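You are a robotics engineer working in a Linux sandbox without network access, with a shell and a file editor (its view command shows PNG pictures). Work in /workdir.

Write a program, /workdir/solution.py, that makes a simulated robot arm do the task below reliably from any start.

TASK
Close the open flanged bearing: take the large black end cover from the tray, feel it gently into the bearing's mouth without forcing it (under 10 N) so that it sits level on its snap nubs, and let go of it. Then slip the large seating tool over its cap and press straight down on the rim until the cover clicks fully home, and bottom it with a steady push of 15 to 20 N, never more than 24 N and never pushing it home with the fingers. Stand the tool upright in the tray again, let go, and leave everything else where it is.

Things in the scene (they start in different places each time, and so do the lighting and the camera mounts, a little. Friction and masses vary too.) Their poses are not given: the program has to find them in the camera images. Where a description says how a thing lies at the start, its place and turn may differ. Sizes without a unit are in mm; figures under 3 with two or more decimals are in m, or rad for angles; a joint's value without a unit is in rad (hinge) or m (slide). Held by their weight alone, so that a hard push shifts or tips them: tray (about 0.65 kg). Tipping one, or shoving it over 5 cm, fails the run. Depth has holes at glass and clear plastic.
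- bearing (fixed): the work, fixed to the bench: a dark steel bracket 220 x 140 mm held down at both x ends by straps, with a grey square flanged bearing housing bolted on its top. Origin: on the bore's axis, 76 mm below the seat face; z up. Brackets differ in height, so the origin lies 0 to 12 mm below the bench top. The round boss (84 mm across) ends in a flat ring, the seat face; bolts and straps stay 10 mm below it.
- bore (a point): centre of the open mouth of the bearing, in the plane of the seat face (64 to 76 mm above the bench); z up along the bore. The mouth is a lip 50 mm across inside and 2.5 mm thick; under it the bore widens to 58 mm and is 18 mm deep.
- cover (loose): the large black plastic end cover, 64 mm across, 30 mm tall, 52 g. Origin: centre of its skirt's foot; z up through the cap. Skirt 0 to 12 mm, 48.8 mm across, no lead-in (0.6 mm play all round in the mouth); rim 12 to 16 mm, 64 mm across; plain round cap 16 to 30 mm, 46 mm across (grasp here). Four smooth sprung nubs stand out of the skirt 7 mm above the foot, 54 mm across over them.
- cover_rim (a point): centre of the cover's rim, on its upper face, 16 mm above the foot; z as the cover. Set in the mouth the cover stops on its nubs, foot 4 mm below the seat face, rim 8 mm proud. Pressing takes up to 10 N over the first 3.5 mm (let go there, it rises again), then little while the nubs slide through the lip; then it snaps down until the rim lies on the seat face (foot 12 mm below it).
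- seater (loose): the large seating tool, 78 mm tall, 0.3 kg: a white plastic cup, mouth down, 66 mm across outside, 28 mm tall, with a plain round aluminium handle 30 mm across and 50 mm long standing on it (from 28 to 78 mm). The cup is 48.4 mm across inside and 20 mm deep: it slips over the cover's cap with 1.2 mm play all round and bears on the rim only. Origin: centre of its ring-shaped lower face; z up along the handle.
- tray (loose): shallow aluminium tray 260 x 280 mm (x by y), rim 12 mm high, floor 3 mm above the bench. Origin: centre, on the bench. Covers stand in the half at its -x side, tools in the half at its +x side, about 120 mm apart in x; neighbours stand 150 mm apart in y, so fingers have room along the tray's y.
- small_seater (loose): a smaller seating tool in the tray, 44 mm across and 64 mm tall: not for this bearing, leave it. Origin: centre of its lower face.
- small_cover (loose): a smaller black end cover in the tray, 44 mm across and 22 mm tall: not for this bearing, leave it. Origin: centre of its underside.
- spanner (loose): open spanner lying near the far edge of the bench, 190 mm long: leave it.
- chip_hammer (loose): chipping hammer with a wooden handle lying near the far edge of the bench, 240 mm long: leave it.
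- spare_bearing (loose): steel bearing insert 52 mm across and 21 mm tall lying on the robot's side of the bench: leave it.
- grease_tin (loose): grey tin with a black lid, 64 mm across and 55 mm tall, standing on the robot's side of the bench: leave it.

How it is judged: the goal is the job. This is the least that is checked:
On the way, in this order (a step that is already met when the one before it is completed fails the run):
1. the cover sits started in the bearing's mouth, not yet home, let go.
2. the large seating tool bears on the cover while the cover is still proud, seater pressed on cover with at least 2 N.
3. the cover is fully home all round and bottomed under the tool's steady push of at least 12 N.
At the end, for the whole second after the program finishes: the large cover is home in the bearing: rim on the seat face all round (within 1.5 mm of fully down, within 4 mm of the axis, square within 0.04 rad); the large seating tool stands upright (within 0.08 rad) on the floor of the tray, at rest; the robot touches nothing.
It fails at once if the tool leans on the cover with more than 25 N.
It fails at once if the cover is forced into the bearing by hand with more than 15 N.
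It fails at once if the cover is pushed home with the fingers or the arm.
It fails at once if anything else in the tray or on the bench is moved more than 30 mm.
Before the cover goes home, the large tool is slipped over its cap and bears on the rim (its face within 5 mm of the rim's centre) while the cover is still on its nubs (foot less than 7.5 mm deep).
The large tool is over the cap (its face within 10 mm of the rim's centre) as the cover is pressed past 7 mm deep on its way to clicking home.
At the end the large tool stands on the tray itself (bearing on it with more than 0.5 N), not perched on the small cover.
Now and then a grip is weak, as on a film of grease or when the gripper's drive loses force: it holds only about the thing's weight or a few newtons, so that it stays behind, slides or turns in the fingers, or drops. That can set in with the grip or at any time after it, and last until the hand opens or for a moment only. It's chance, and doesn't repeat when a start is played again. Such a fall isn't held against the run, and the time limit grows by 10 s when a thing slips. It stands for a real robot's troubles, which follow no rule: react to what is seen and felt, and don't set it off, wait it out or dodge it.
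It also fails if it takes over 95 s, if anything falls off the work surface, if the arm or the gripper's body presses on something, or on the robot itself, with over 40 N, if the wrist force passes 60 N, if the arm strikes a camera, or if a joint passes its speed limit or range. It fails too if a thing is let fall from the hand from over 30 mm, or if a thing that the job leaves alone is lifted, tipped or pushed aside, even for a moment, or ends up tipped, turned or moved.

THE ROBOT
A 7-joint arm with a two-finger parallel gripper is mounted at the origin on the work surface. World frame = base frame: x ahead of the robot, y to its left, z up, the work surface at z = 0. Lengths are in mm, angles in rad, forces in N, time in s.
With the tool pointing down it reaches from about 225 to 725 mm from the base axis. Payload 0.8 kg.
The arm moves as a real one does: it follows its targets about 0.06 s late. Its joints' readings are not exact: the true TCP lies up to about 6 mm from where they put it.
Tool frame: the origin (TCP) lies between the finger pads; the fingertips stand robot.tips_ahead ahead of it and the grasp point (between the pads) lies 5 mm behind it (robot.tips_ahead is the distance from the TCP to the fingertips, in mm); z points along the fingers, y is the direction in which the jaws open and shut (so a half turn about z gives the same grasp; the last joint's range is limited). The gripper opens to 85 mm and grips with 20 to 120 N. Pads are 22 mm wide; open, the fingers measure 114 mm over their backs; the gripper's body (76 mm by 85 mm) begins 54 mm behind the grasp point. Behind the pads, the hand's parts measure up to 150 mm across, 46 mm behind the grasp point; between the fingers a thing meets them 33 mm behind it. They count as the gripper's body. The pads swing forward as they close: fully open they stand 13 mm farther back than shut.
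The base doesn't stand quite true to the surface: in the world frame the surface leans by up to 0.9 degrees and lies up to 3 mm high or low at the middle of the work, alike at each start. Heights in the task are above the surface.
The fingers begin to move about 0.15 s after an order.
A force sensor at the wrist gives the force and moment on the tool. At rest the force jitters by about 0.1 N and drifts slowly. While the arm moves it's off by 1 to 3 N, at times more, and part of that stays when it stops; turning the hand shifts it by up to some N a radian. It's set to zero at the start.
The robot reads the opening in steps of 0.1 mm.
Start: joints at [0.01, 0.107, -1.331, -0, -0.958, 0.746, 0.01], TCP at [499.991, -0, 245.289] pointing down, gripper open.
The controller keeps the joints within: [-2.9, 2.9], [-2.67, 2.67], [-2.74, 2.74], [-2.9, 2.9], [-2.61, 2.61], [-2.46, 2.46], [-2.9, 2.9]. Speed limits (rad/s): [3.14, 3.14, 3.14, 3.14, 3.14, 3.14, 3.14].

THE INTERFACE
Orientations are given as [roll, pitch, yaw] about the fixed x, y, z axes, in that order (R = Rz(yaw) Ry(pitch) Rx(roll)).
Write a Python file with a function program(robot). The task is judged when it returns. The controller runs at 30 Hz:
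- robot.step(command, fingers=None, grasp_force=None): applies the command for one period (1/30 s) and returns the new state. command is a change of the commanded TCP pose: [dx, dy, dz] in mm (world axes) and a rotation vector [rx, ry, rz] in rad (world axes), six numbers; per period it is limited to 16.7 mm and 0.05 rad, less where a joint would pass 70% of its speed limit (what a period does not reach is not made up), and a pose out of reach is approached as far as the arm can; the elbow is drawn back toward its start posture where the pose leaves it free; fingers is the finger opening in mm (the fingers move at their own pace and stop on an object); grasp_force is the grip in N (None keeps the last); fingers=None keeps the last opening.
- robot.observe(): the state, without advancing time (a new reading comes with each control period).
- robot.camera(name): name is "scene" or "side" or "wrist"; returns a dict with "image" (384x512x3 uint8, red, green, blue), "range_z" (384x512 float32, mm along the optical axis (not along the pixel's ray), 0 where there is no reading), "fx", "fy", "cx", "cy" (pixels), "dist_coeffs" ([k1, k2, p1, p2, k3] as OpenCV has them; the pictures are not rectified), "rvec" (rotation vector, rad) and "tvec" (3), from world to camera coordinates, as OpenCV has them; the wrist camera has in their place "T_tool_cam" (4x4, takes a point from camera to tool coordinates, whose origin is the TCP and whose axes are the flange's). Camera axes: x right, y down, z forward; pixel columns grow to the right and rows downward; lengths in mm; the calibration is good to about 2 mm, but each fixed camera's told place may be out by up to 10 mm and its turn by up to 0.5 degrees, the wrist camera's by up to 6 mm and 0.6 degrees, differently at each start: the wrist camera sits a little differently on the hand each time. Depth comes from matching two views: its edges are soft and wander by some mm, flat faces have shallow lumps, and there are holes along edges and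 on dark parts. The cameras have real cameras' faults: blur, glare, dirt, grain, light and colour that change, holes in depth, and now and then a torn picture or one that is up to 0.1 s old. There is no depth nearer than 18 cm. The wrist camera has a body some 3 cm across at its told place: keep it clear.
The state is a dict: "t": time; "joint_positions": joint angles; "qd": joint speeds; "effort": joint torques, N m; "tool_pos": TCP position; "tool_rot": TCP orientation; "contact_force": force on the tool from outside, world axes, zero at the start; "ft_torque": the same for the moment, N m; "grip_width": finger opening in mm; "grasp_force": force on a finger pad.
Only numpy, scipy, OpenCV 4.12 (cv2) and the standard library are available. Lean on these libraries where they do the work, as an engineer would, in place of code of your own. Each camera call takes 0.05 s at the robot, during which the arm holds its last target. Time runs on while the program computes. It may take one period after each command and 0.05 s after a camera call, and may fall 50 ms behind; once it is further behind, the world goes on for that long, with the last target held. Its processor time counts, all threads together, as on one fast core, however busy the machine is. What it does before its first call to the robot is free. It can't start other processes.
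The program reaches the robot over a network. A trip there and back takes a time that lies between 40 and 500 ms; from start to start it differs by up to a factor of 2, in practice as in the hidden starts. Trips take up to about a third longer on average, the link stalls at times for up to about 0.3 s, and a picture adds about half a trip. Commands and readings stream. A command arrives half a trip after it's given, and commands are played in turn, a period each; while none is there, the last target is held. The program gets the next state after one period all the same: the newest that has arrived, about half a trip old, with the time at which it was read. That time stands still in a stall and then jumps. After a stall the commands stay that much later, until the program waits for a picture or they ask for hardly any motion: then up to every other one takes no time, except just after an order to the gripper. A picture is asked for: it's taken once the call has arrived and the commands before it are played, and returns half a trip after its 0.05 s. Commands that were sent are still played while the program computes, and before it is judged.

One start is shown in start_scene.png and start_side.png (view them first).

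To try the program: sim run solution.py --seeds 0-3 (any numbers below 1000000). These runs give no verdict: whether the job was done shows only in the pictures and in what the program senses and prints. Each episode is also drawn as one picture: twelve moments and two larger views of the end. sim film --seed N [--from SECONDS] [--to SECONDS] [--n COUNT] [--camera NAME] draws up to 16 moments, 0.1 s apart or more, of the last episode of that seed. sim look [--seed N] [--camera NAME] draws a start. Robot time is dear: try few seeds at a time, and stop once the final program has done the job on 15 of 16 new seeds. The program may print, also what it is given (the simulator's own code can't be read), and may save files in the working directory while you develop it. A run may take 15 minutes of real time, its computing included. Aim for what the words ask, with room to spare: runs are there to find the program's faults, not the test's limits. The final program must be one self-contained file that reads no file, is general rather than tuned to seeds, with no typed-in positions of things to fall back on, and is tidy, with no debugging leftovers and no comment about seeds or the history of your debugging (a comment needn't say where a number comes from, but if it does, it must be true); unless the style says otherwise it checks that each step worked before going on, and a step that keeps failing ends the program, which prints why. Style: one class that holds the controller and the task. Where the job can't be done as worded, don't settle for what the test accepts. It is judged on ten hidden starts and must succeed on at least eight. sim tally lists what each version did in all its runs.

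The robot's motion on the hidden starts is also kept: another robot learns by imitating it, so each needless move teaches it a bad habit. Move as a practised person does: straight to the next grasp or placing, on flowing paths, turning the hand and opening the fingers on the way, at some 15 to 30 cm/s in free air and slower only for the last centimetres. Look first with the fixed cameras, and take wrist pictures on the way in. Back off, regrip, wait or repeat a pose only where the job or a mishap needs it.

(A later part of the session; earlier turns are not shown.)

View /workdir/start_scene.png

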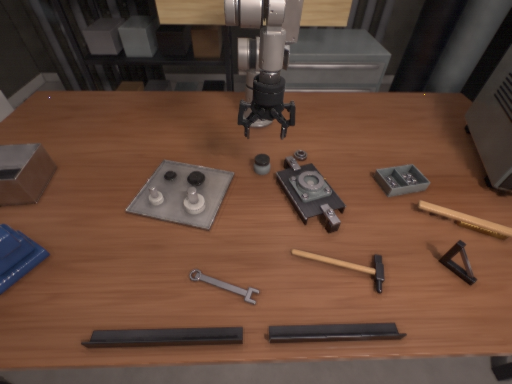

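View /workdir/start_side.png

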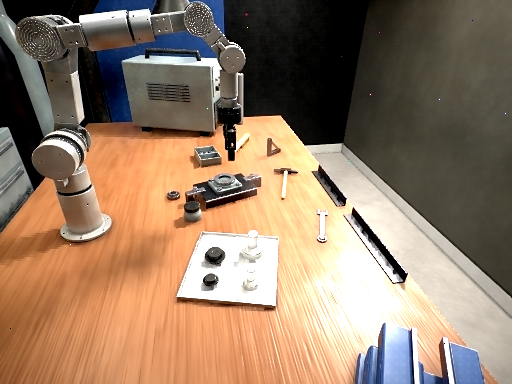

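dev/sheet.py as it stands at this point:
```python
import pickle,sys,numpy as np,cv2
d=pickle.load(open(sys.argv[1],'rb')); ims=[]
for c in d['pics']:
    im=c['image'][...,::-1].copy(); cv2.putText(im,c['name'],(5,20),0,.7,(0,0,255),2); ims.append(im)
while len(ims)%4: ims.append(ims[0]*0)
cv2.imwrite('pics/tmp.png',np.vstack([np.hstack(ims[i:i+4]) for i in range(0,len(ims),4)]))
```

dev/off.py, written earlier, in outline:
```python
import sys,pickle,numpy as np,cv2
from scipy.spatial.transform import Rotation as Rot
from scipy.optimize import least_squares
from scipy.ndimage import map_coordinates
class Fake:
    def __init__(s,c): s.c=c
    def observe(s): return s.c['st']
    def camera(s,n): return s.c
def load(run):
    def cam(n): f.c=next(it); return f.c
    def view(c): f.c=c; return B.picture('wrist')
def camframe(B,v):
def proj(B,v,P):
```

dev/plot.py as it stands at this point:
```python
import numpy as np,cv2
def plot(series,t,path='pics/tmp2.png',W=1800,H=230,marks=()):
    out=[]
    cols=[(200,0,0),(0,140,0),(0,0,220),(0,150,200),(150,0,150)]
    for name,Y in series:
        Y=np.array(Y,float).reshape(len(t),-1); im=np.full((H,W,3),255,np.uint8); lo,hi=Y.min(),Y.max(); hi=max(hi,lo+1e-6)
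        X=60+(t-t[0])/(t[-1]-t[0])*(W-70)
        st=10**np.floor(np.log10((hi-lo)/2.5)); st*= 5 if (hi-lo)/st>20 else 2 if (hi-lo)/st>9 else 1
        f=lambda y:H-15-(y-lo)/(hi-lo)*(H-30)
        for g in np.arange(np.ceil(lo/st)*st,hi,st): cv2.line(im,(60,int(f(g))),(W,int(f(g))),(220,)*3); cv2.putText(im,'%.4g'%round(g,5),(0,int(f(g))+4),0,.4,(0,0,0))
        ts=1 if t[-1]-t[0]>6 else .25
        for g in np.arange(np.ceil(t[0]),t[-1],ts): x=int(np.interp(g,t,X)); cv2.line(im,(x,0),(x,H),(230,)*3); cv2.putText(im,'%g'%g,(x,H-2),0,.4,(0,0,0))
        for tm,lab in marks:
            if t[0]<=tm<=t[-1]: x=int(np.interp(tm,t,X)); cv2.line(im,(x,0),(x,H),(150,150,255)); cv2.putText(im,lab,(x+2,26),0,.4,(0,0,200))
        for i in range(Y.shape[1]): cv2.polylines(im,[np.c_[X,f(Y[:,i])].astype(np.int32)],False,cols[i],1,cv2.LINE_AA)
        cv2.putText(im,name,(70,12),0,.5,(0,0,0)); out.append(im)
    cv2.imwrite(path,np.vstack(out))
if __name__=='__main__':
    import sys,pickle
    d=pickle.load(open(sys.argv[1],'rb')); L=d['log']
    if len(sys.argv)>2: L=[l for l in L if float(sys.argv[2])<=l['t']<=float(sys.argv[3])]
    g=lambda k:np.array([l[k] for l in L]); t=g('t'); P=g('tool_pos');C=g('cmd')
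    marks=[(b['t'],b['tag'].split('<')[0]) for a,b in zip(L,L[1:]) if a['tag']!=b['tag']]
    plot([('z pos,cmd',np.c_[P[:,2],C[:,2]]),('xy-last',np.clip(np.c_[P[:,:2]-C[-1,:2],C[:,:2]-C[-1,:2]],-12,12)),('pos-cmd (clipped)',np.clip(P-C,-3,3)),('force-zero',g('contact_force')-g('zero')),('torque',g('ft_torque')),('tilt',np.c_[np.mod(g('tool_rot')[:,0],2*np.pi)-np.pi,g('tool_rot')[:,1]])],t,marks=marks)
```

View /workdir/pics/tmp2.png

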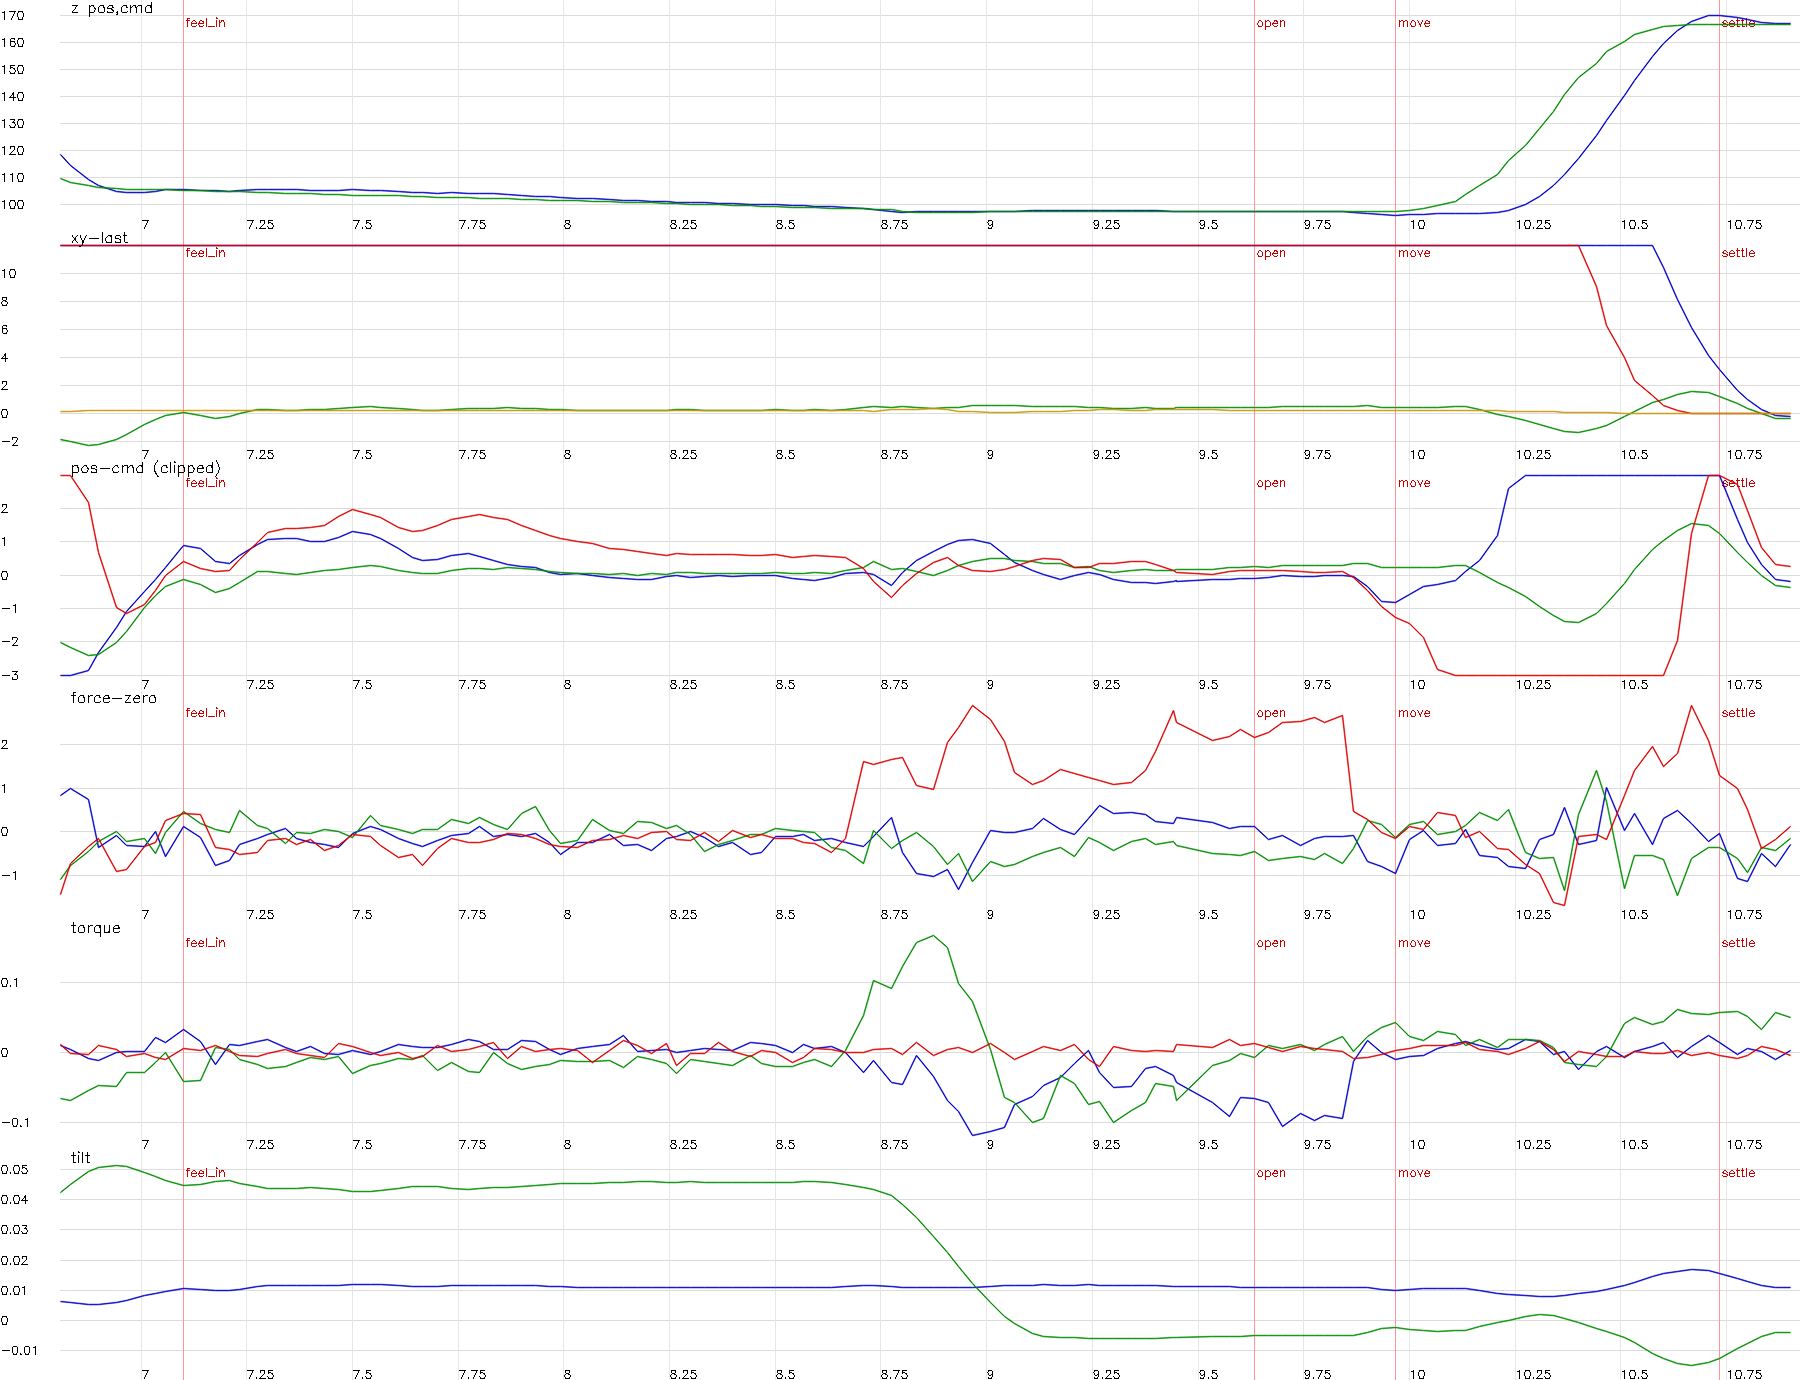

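```bash
cd /workdir; python3 - <<'EOF'
s=open('dev/plot.py').read()
s=s.replace("('xy-last',np.clip(np.c_[P[:,:2]-C[-1,:2],C[:,:2]-C[-1,:2]],-12,12))","('xy-med',np.clip(np.c_[P[:,:2]-np.median(C[:,:2],0),C[:,:2]-np.median(C[:,:2],0)],-8,8))")
s=s.replace("np.c_[P[:,2],C[:,2]]","np.clip(np.c_[P[:,2],C[:,2]],0,P[:,2].min()+22)")
open('dev/plot.py','w').write(s)
EOF
python3 dev/plot.py dev/data/run5.pkl 7.6 16.2; python3 dev/sheet.py dev/data/run5.pkl
```

View /workdir/pics/tmp2.png

View /workdir/pics/tmp.png

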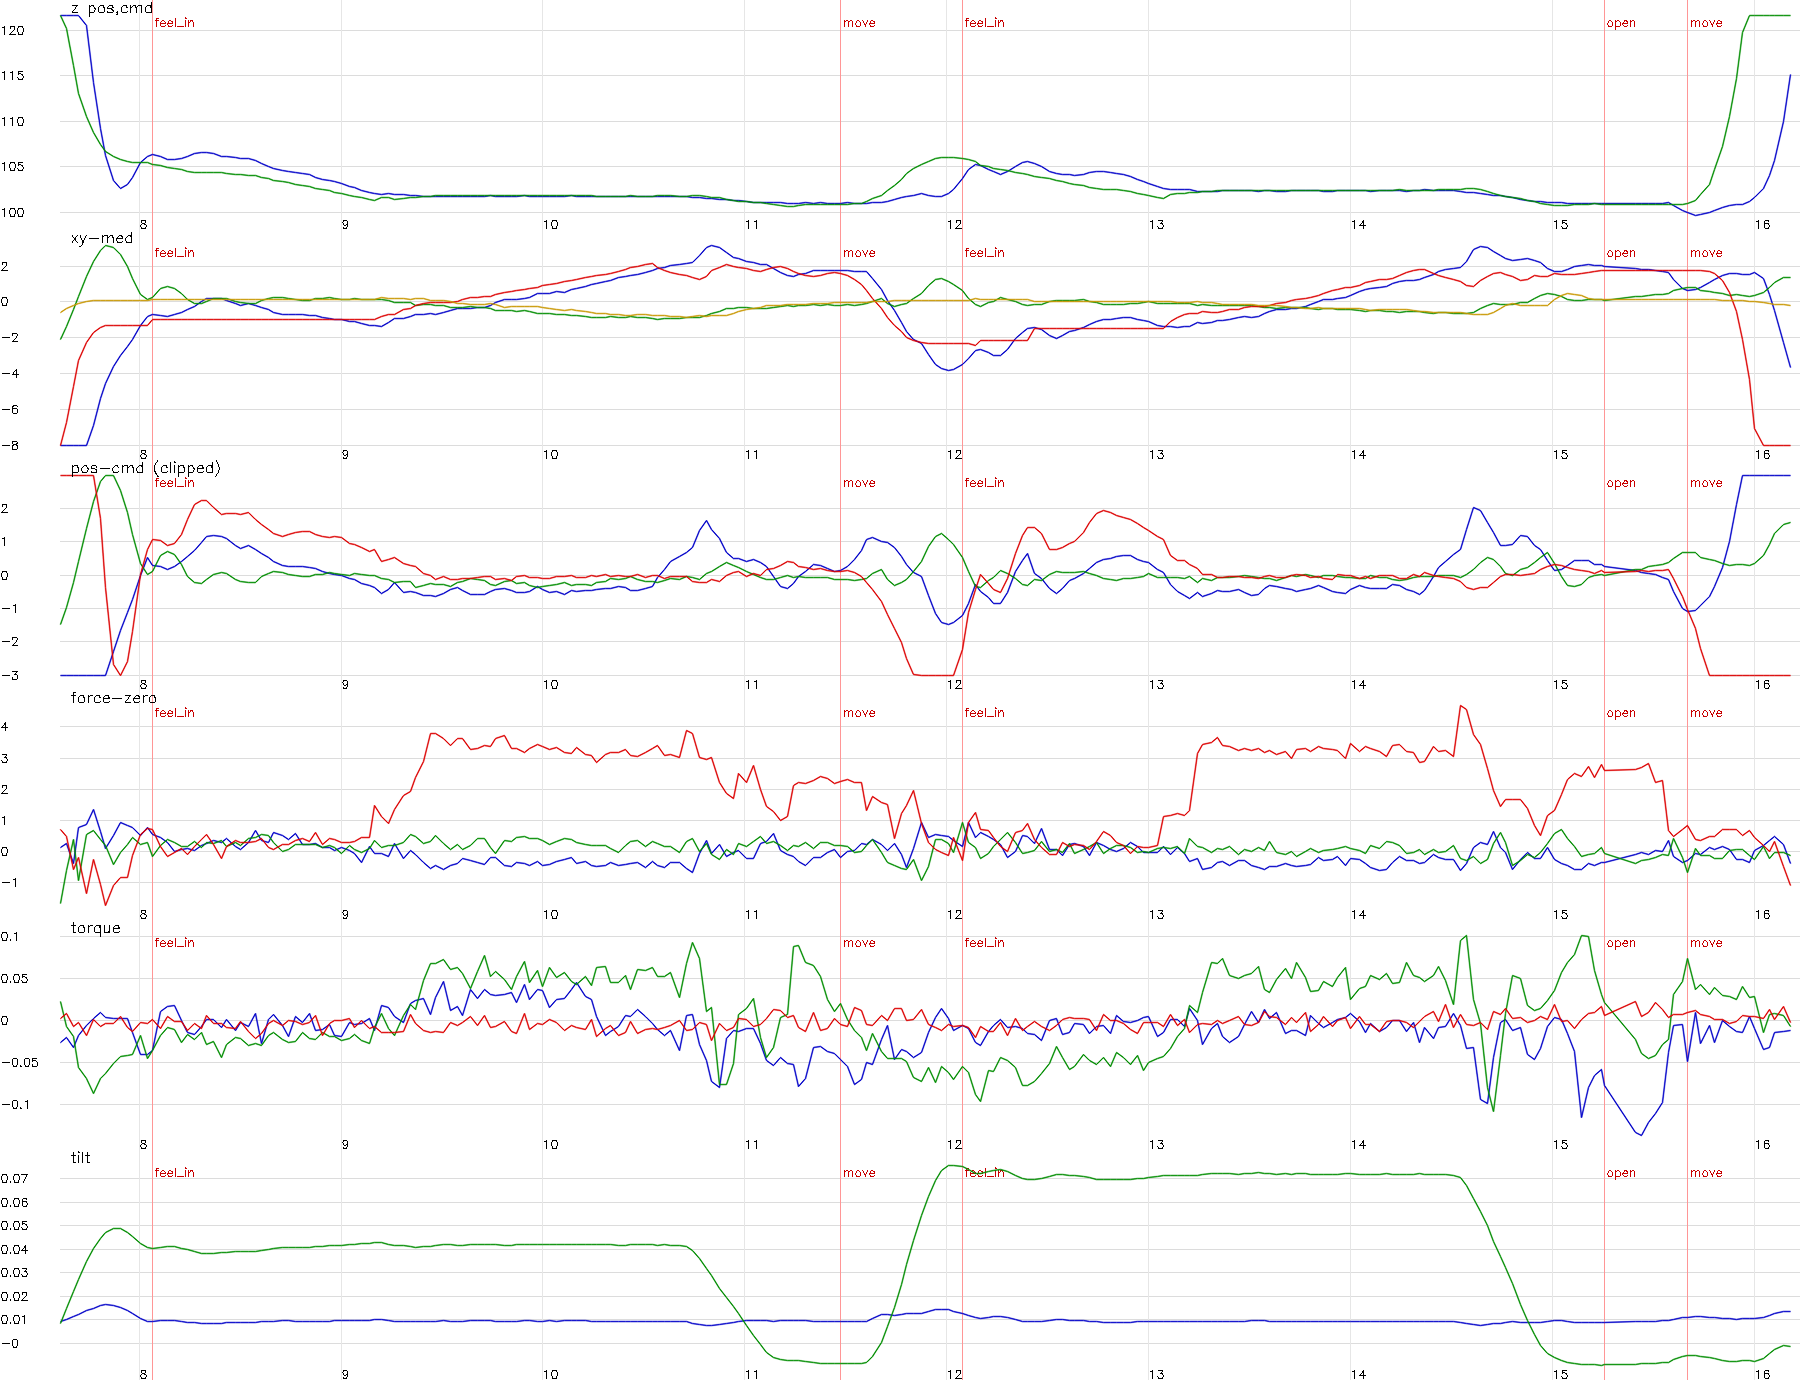

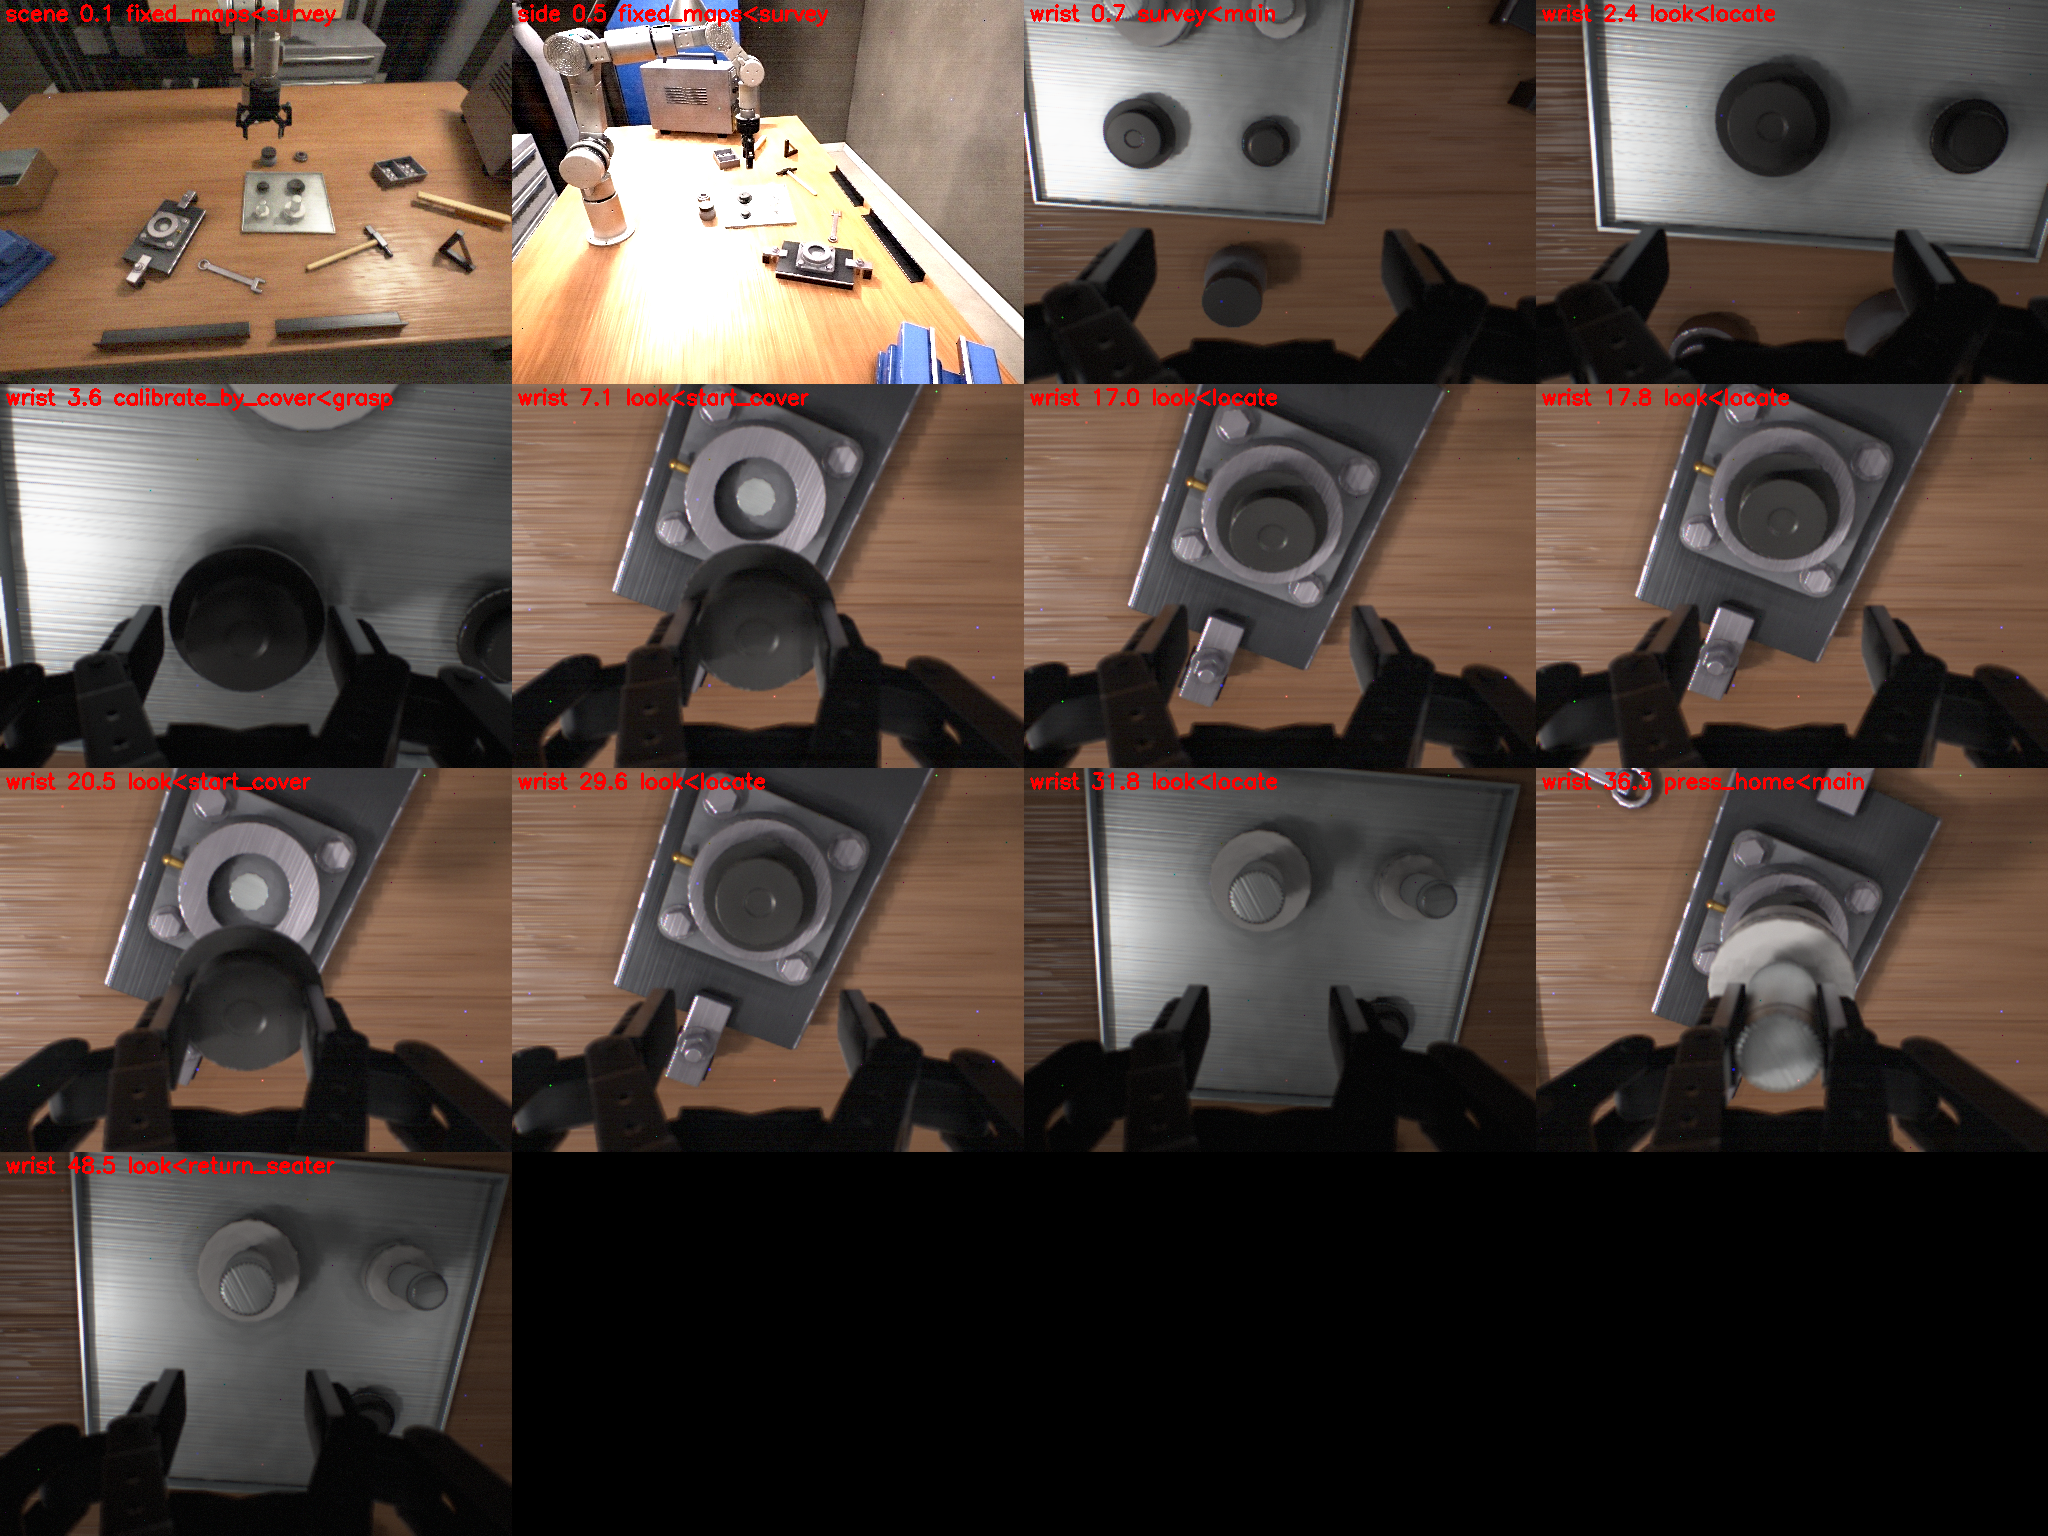

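```bash
cd /workdir; cat > dev/near.py <<'EOF'
import pickle,sys,numpy as np
np.set_printoptions(precision=2,suppress=True,linewidth=200)
d=pickle.load(open('dev/data/%s.pkl'%sys.argv[1],'rb')); L=d['log']; t=np.array([l['t'] for l in L])
for c in d['pics'][3:]:
    i=np.searchsorted(t,c['st']['t']-1e-6)-1; cmd=L[i]['cmd']
    print(c['name'])
    for ax in (0,2): print('   ',np.array([l['tool_pos'][ax]-cmd[ax] for l in L[i-11:i+1]]),'|%.2f|'%(c['st']['tool_pos'][ax]-cmd[ax]),np.array([l['tool_pos'][ax]-cmd[ax] for l in L[i+1:i+5]]))
    print('    dt',c['st']['t']-L[i]['t'],[round(l['t']-c['st']['t'],3) for l in L[i+1:i+4]])
EOF
python3 dev/near.py run5; cat > dev/off2.py <<'EOF'
from off import *
for run in sys.argv[1:]:
    d,B,view=load(run); B.note=lambda *a:None
    for c in d['pics'][3:]:
        if 'look' not in c['name']: continue
        v=view(c); W=B.cloud(v); 
        if np.linalg.norm(v['hand'][1][:2]-B.place['bore'][:2])<70:
            top=B.place['bore']; r=np.linalg.norm(W[:,:2]-top[:2],axis=1); h=W[:,2]-B.bench(W)
            m=B.measure(W,'bore',top) if c['held'] else None
            if m: last=m[0]
            r=np.linalg.norm(W[:,:2]-last[:2],axis=1)
            print(c['name'],v['hand'][1],m and m[0],'ring z',np.median(W[(r>35)&(r<40)&(abs(W[:,2]-last[2])<4),2]).round(2),'bench',np.median(h[(abs(h)<8)&(r<160)]).round(2),'rgb',rgbfit(B,v,last,41.8,rng=2.5))
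EOF
PYTHONPATH=dev python3 dev/off2.py run5 run0
```

```text
wrist 2.4 look<locate
    [-1.81 -2.19 -1.97 -1.42 -0.93 -0.93  0.02 -0.   -0.27 -0.53 -0.39 -0.04] |-0.26| [-0.1  -0.15 -0.13 -0.09]
    [ 2.6   0.63 -0.38 -0.61 -0.49 -0.49 -0.   -0.13 -0.36 -0.5  -0.41 -0.17] |-0.41| [-0.25 -0.35 -0.34 -0.22]
    dt 0.14169999999999972 [0.133, 0.158, 0.2]
wrist 3.6 calibrate_by_cover<grasp
    [-2.59 -2.04 -1.16  0.08  1.05  1.48  1.39  1.02  0.66  0.48  0.51  0.64] |0.44| [0.37 0.37 0.37 0.38]
    [9.51 6.87 5.12 4.17 3.49 2.85 2.13 1.48 1.   0.76 0.73 0.82] |0.53| [0.43 0.43 0.43 0.46]
    dt 0.1583000000000001 [0.033, 0.033, 0.033]
wrist 7.1 look<start_cover
    [-6.33 -5.4  -4.45 -3.85 -3.23 -2.7  -2.09 -1.67 -1.03 -0.63 -0.6  -0.77] |0.31| [0.23 0.21 0.26 0.32]
    [-2.98 -2.96 -2.89 -2.85 -2.69 -2.41 -1.85 -1.47 -0.74 -0.66 -0.87 -1.08] |0.45| [0.46 0.4  0.41 0.47]
    dt 0.20000000000000018 [0.092, 0.125, 0.158]
wrist 17.0 look<locate
    [ 3.52  2.45  1.47  0.65  0.09 -0.74 -0.73 -0.56 -0.46 -0.36 -0.22 -0.31] |-0.24| [-0.15 -0.15 -0.2  -0.31]
    [ 5.04  4.96  3.78  2.08  0.88 -0.47 -0.66 -0.34  0.09  0.32  0.34  0.06] |-0.19| [-0.18 -0.23 -0.36 -0.55]
    dt 0.17499999999999716 [0.033, 0.067, 0.092]
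wrist 17.8 look<locate
    [ 9.13  8.26  7.52  6.01  4.45  2.94  1.77  0.96  0.43  0.03 -0.06 -0.01] |-0.09| [-0.1  -0.01 -0.02  0.17]
    [3.08 2.46 1.97 1.17 0.67 0.38 0.25 0.19 0.19 0.25 0.24 0.2 ] |0.05| [0.06 0.13 0.14 0.06]
    dt 0.14999999999999858 [0.025, 0.067, 0.1]
wrist 20.5 look<start_cover
    [6.55 5.02 3.95 3.27 2.25 1.67 1.   0.74 0.85 0.91 0.86 0.76] |0.16| [0.16 0.14 0.16 0.11]
    [-1.9  -0.11  0.37  0.52  0.32  0.13 -0.11 -0.08  0.21  0.42  0.54  0.37] |-0.30| [-0.35 -0.34 -0.37 -0.46]
    dt 0.14999999999999858 [0.042, 0.075, 0.108]
wrist 29.6 look<locate
    [ 0.75 -0.24 -0.59 -0.46 -0.31 -0.28 -0.15 -0.08 -0.25 -0.43 -0.45 -0.37] |-0.40| [-0.49 -0.58 -0.58 -0.55]
    [ 2.16  0.26 -0.44 -0.44 -0.1   0.2   0.49  0.29 -0.06 -0.39 -0.5  -0.38] |-0.35| [-0.38 -0.49 -0.43 -0.36]
    dt 0.15830000000000055 [0.025, 0.058, 0.092]
wrist 31.8 look<locate
    [3.6  2.58 1.68 1.05 0.66 0.39 0.23 0.26 0.35 0.55 0.55 0.38] |-0.10| [-0.08 -0.07 -0.07 -0.09]
    [2.65 2.56 2.37 2.27 2.   1.8  1.68 1.73 1.75 1.89 1.85 1.57] |0.37| [ 0.25  0.18  0.12 -0.01]
    dt 0.14999999999999858 [0.033, 0.067, 0.1]
wrist 36.3 press_home<main
    [-5.   -4.72 -4.47 -4.19 -3.4  -2.5  -1.63 -0.87 -0.47 -0.29 -0.41 -0.5 ] |0.17| [ 0.02 -0.04 -0.1   0.03]
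    [-3.28 -3.65 -3.79 -3.72 -3.24 -2.44 -1.53 -0.93 -0.76 -0.73 -0.78 -0.67] |0.56| [ 0.25  0.01 -0.03 -0.02]
    dt 0.25 [0.033, 0.067, 0.1]
wrist 48.5 look<return_seater
    [ 1.15  0.16 -0.66 -0.95 -0.36 -0.01 -0.21 -0.37 -0.51 -0.76 -0.66 -0.41] |-0.63| []
    [ 2.01  0.33 -0.27 -0.39  0.06  0.52  0.57  0.29 -0.13 -0.41 -0.4  -0.18] |-0.41| []
    dt 0.14170000000000016 []
Traceback (most recent call last):
  File "/workdir/dev/off2.py", line 1, in <module>
    from off import *
  File "/workdir/dev/off.py", line 1, in <module>
    import sys,pickle,numpy as np,cv2
ModuleNotFoundError: No module named 'cv2'
```

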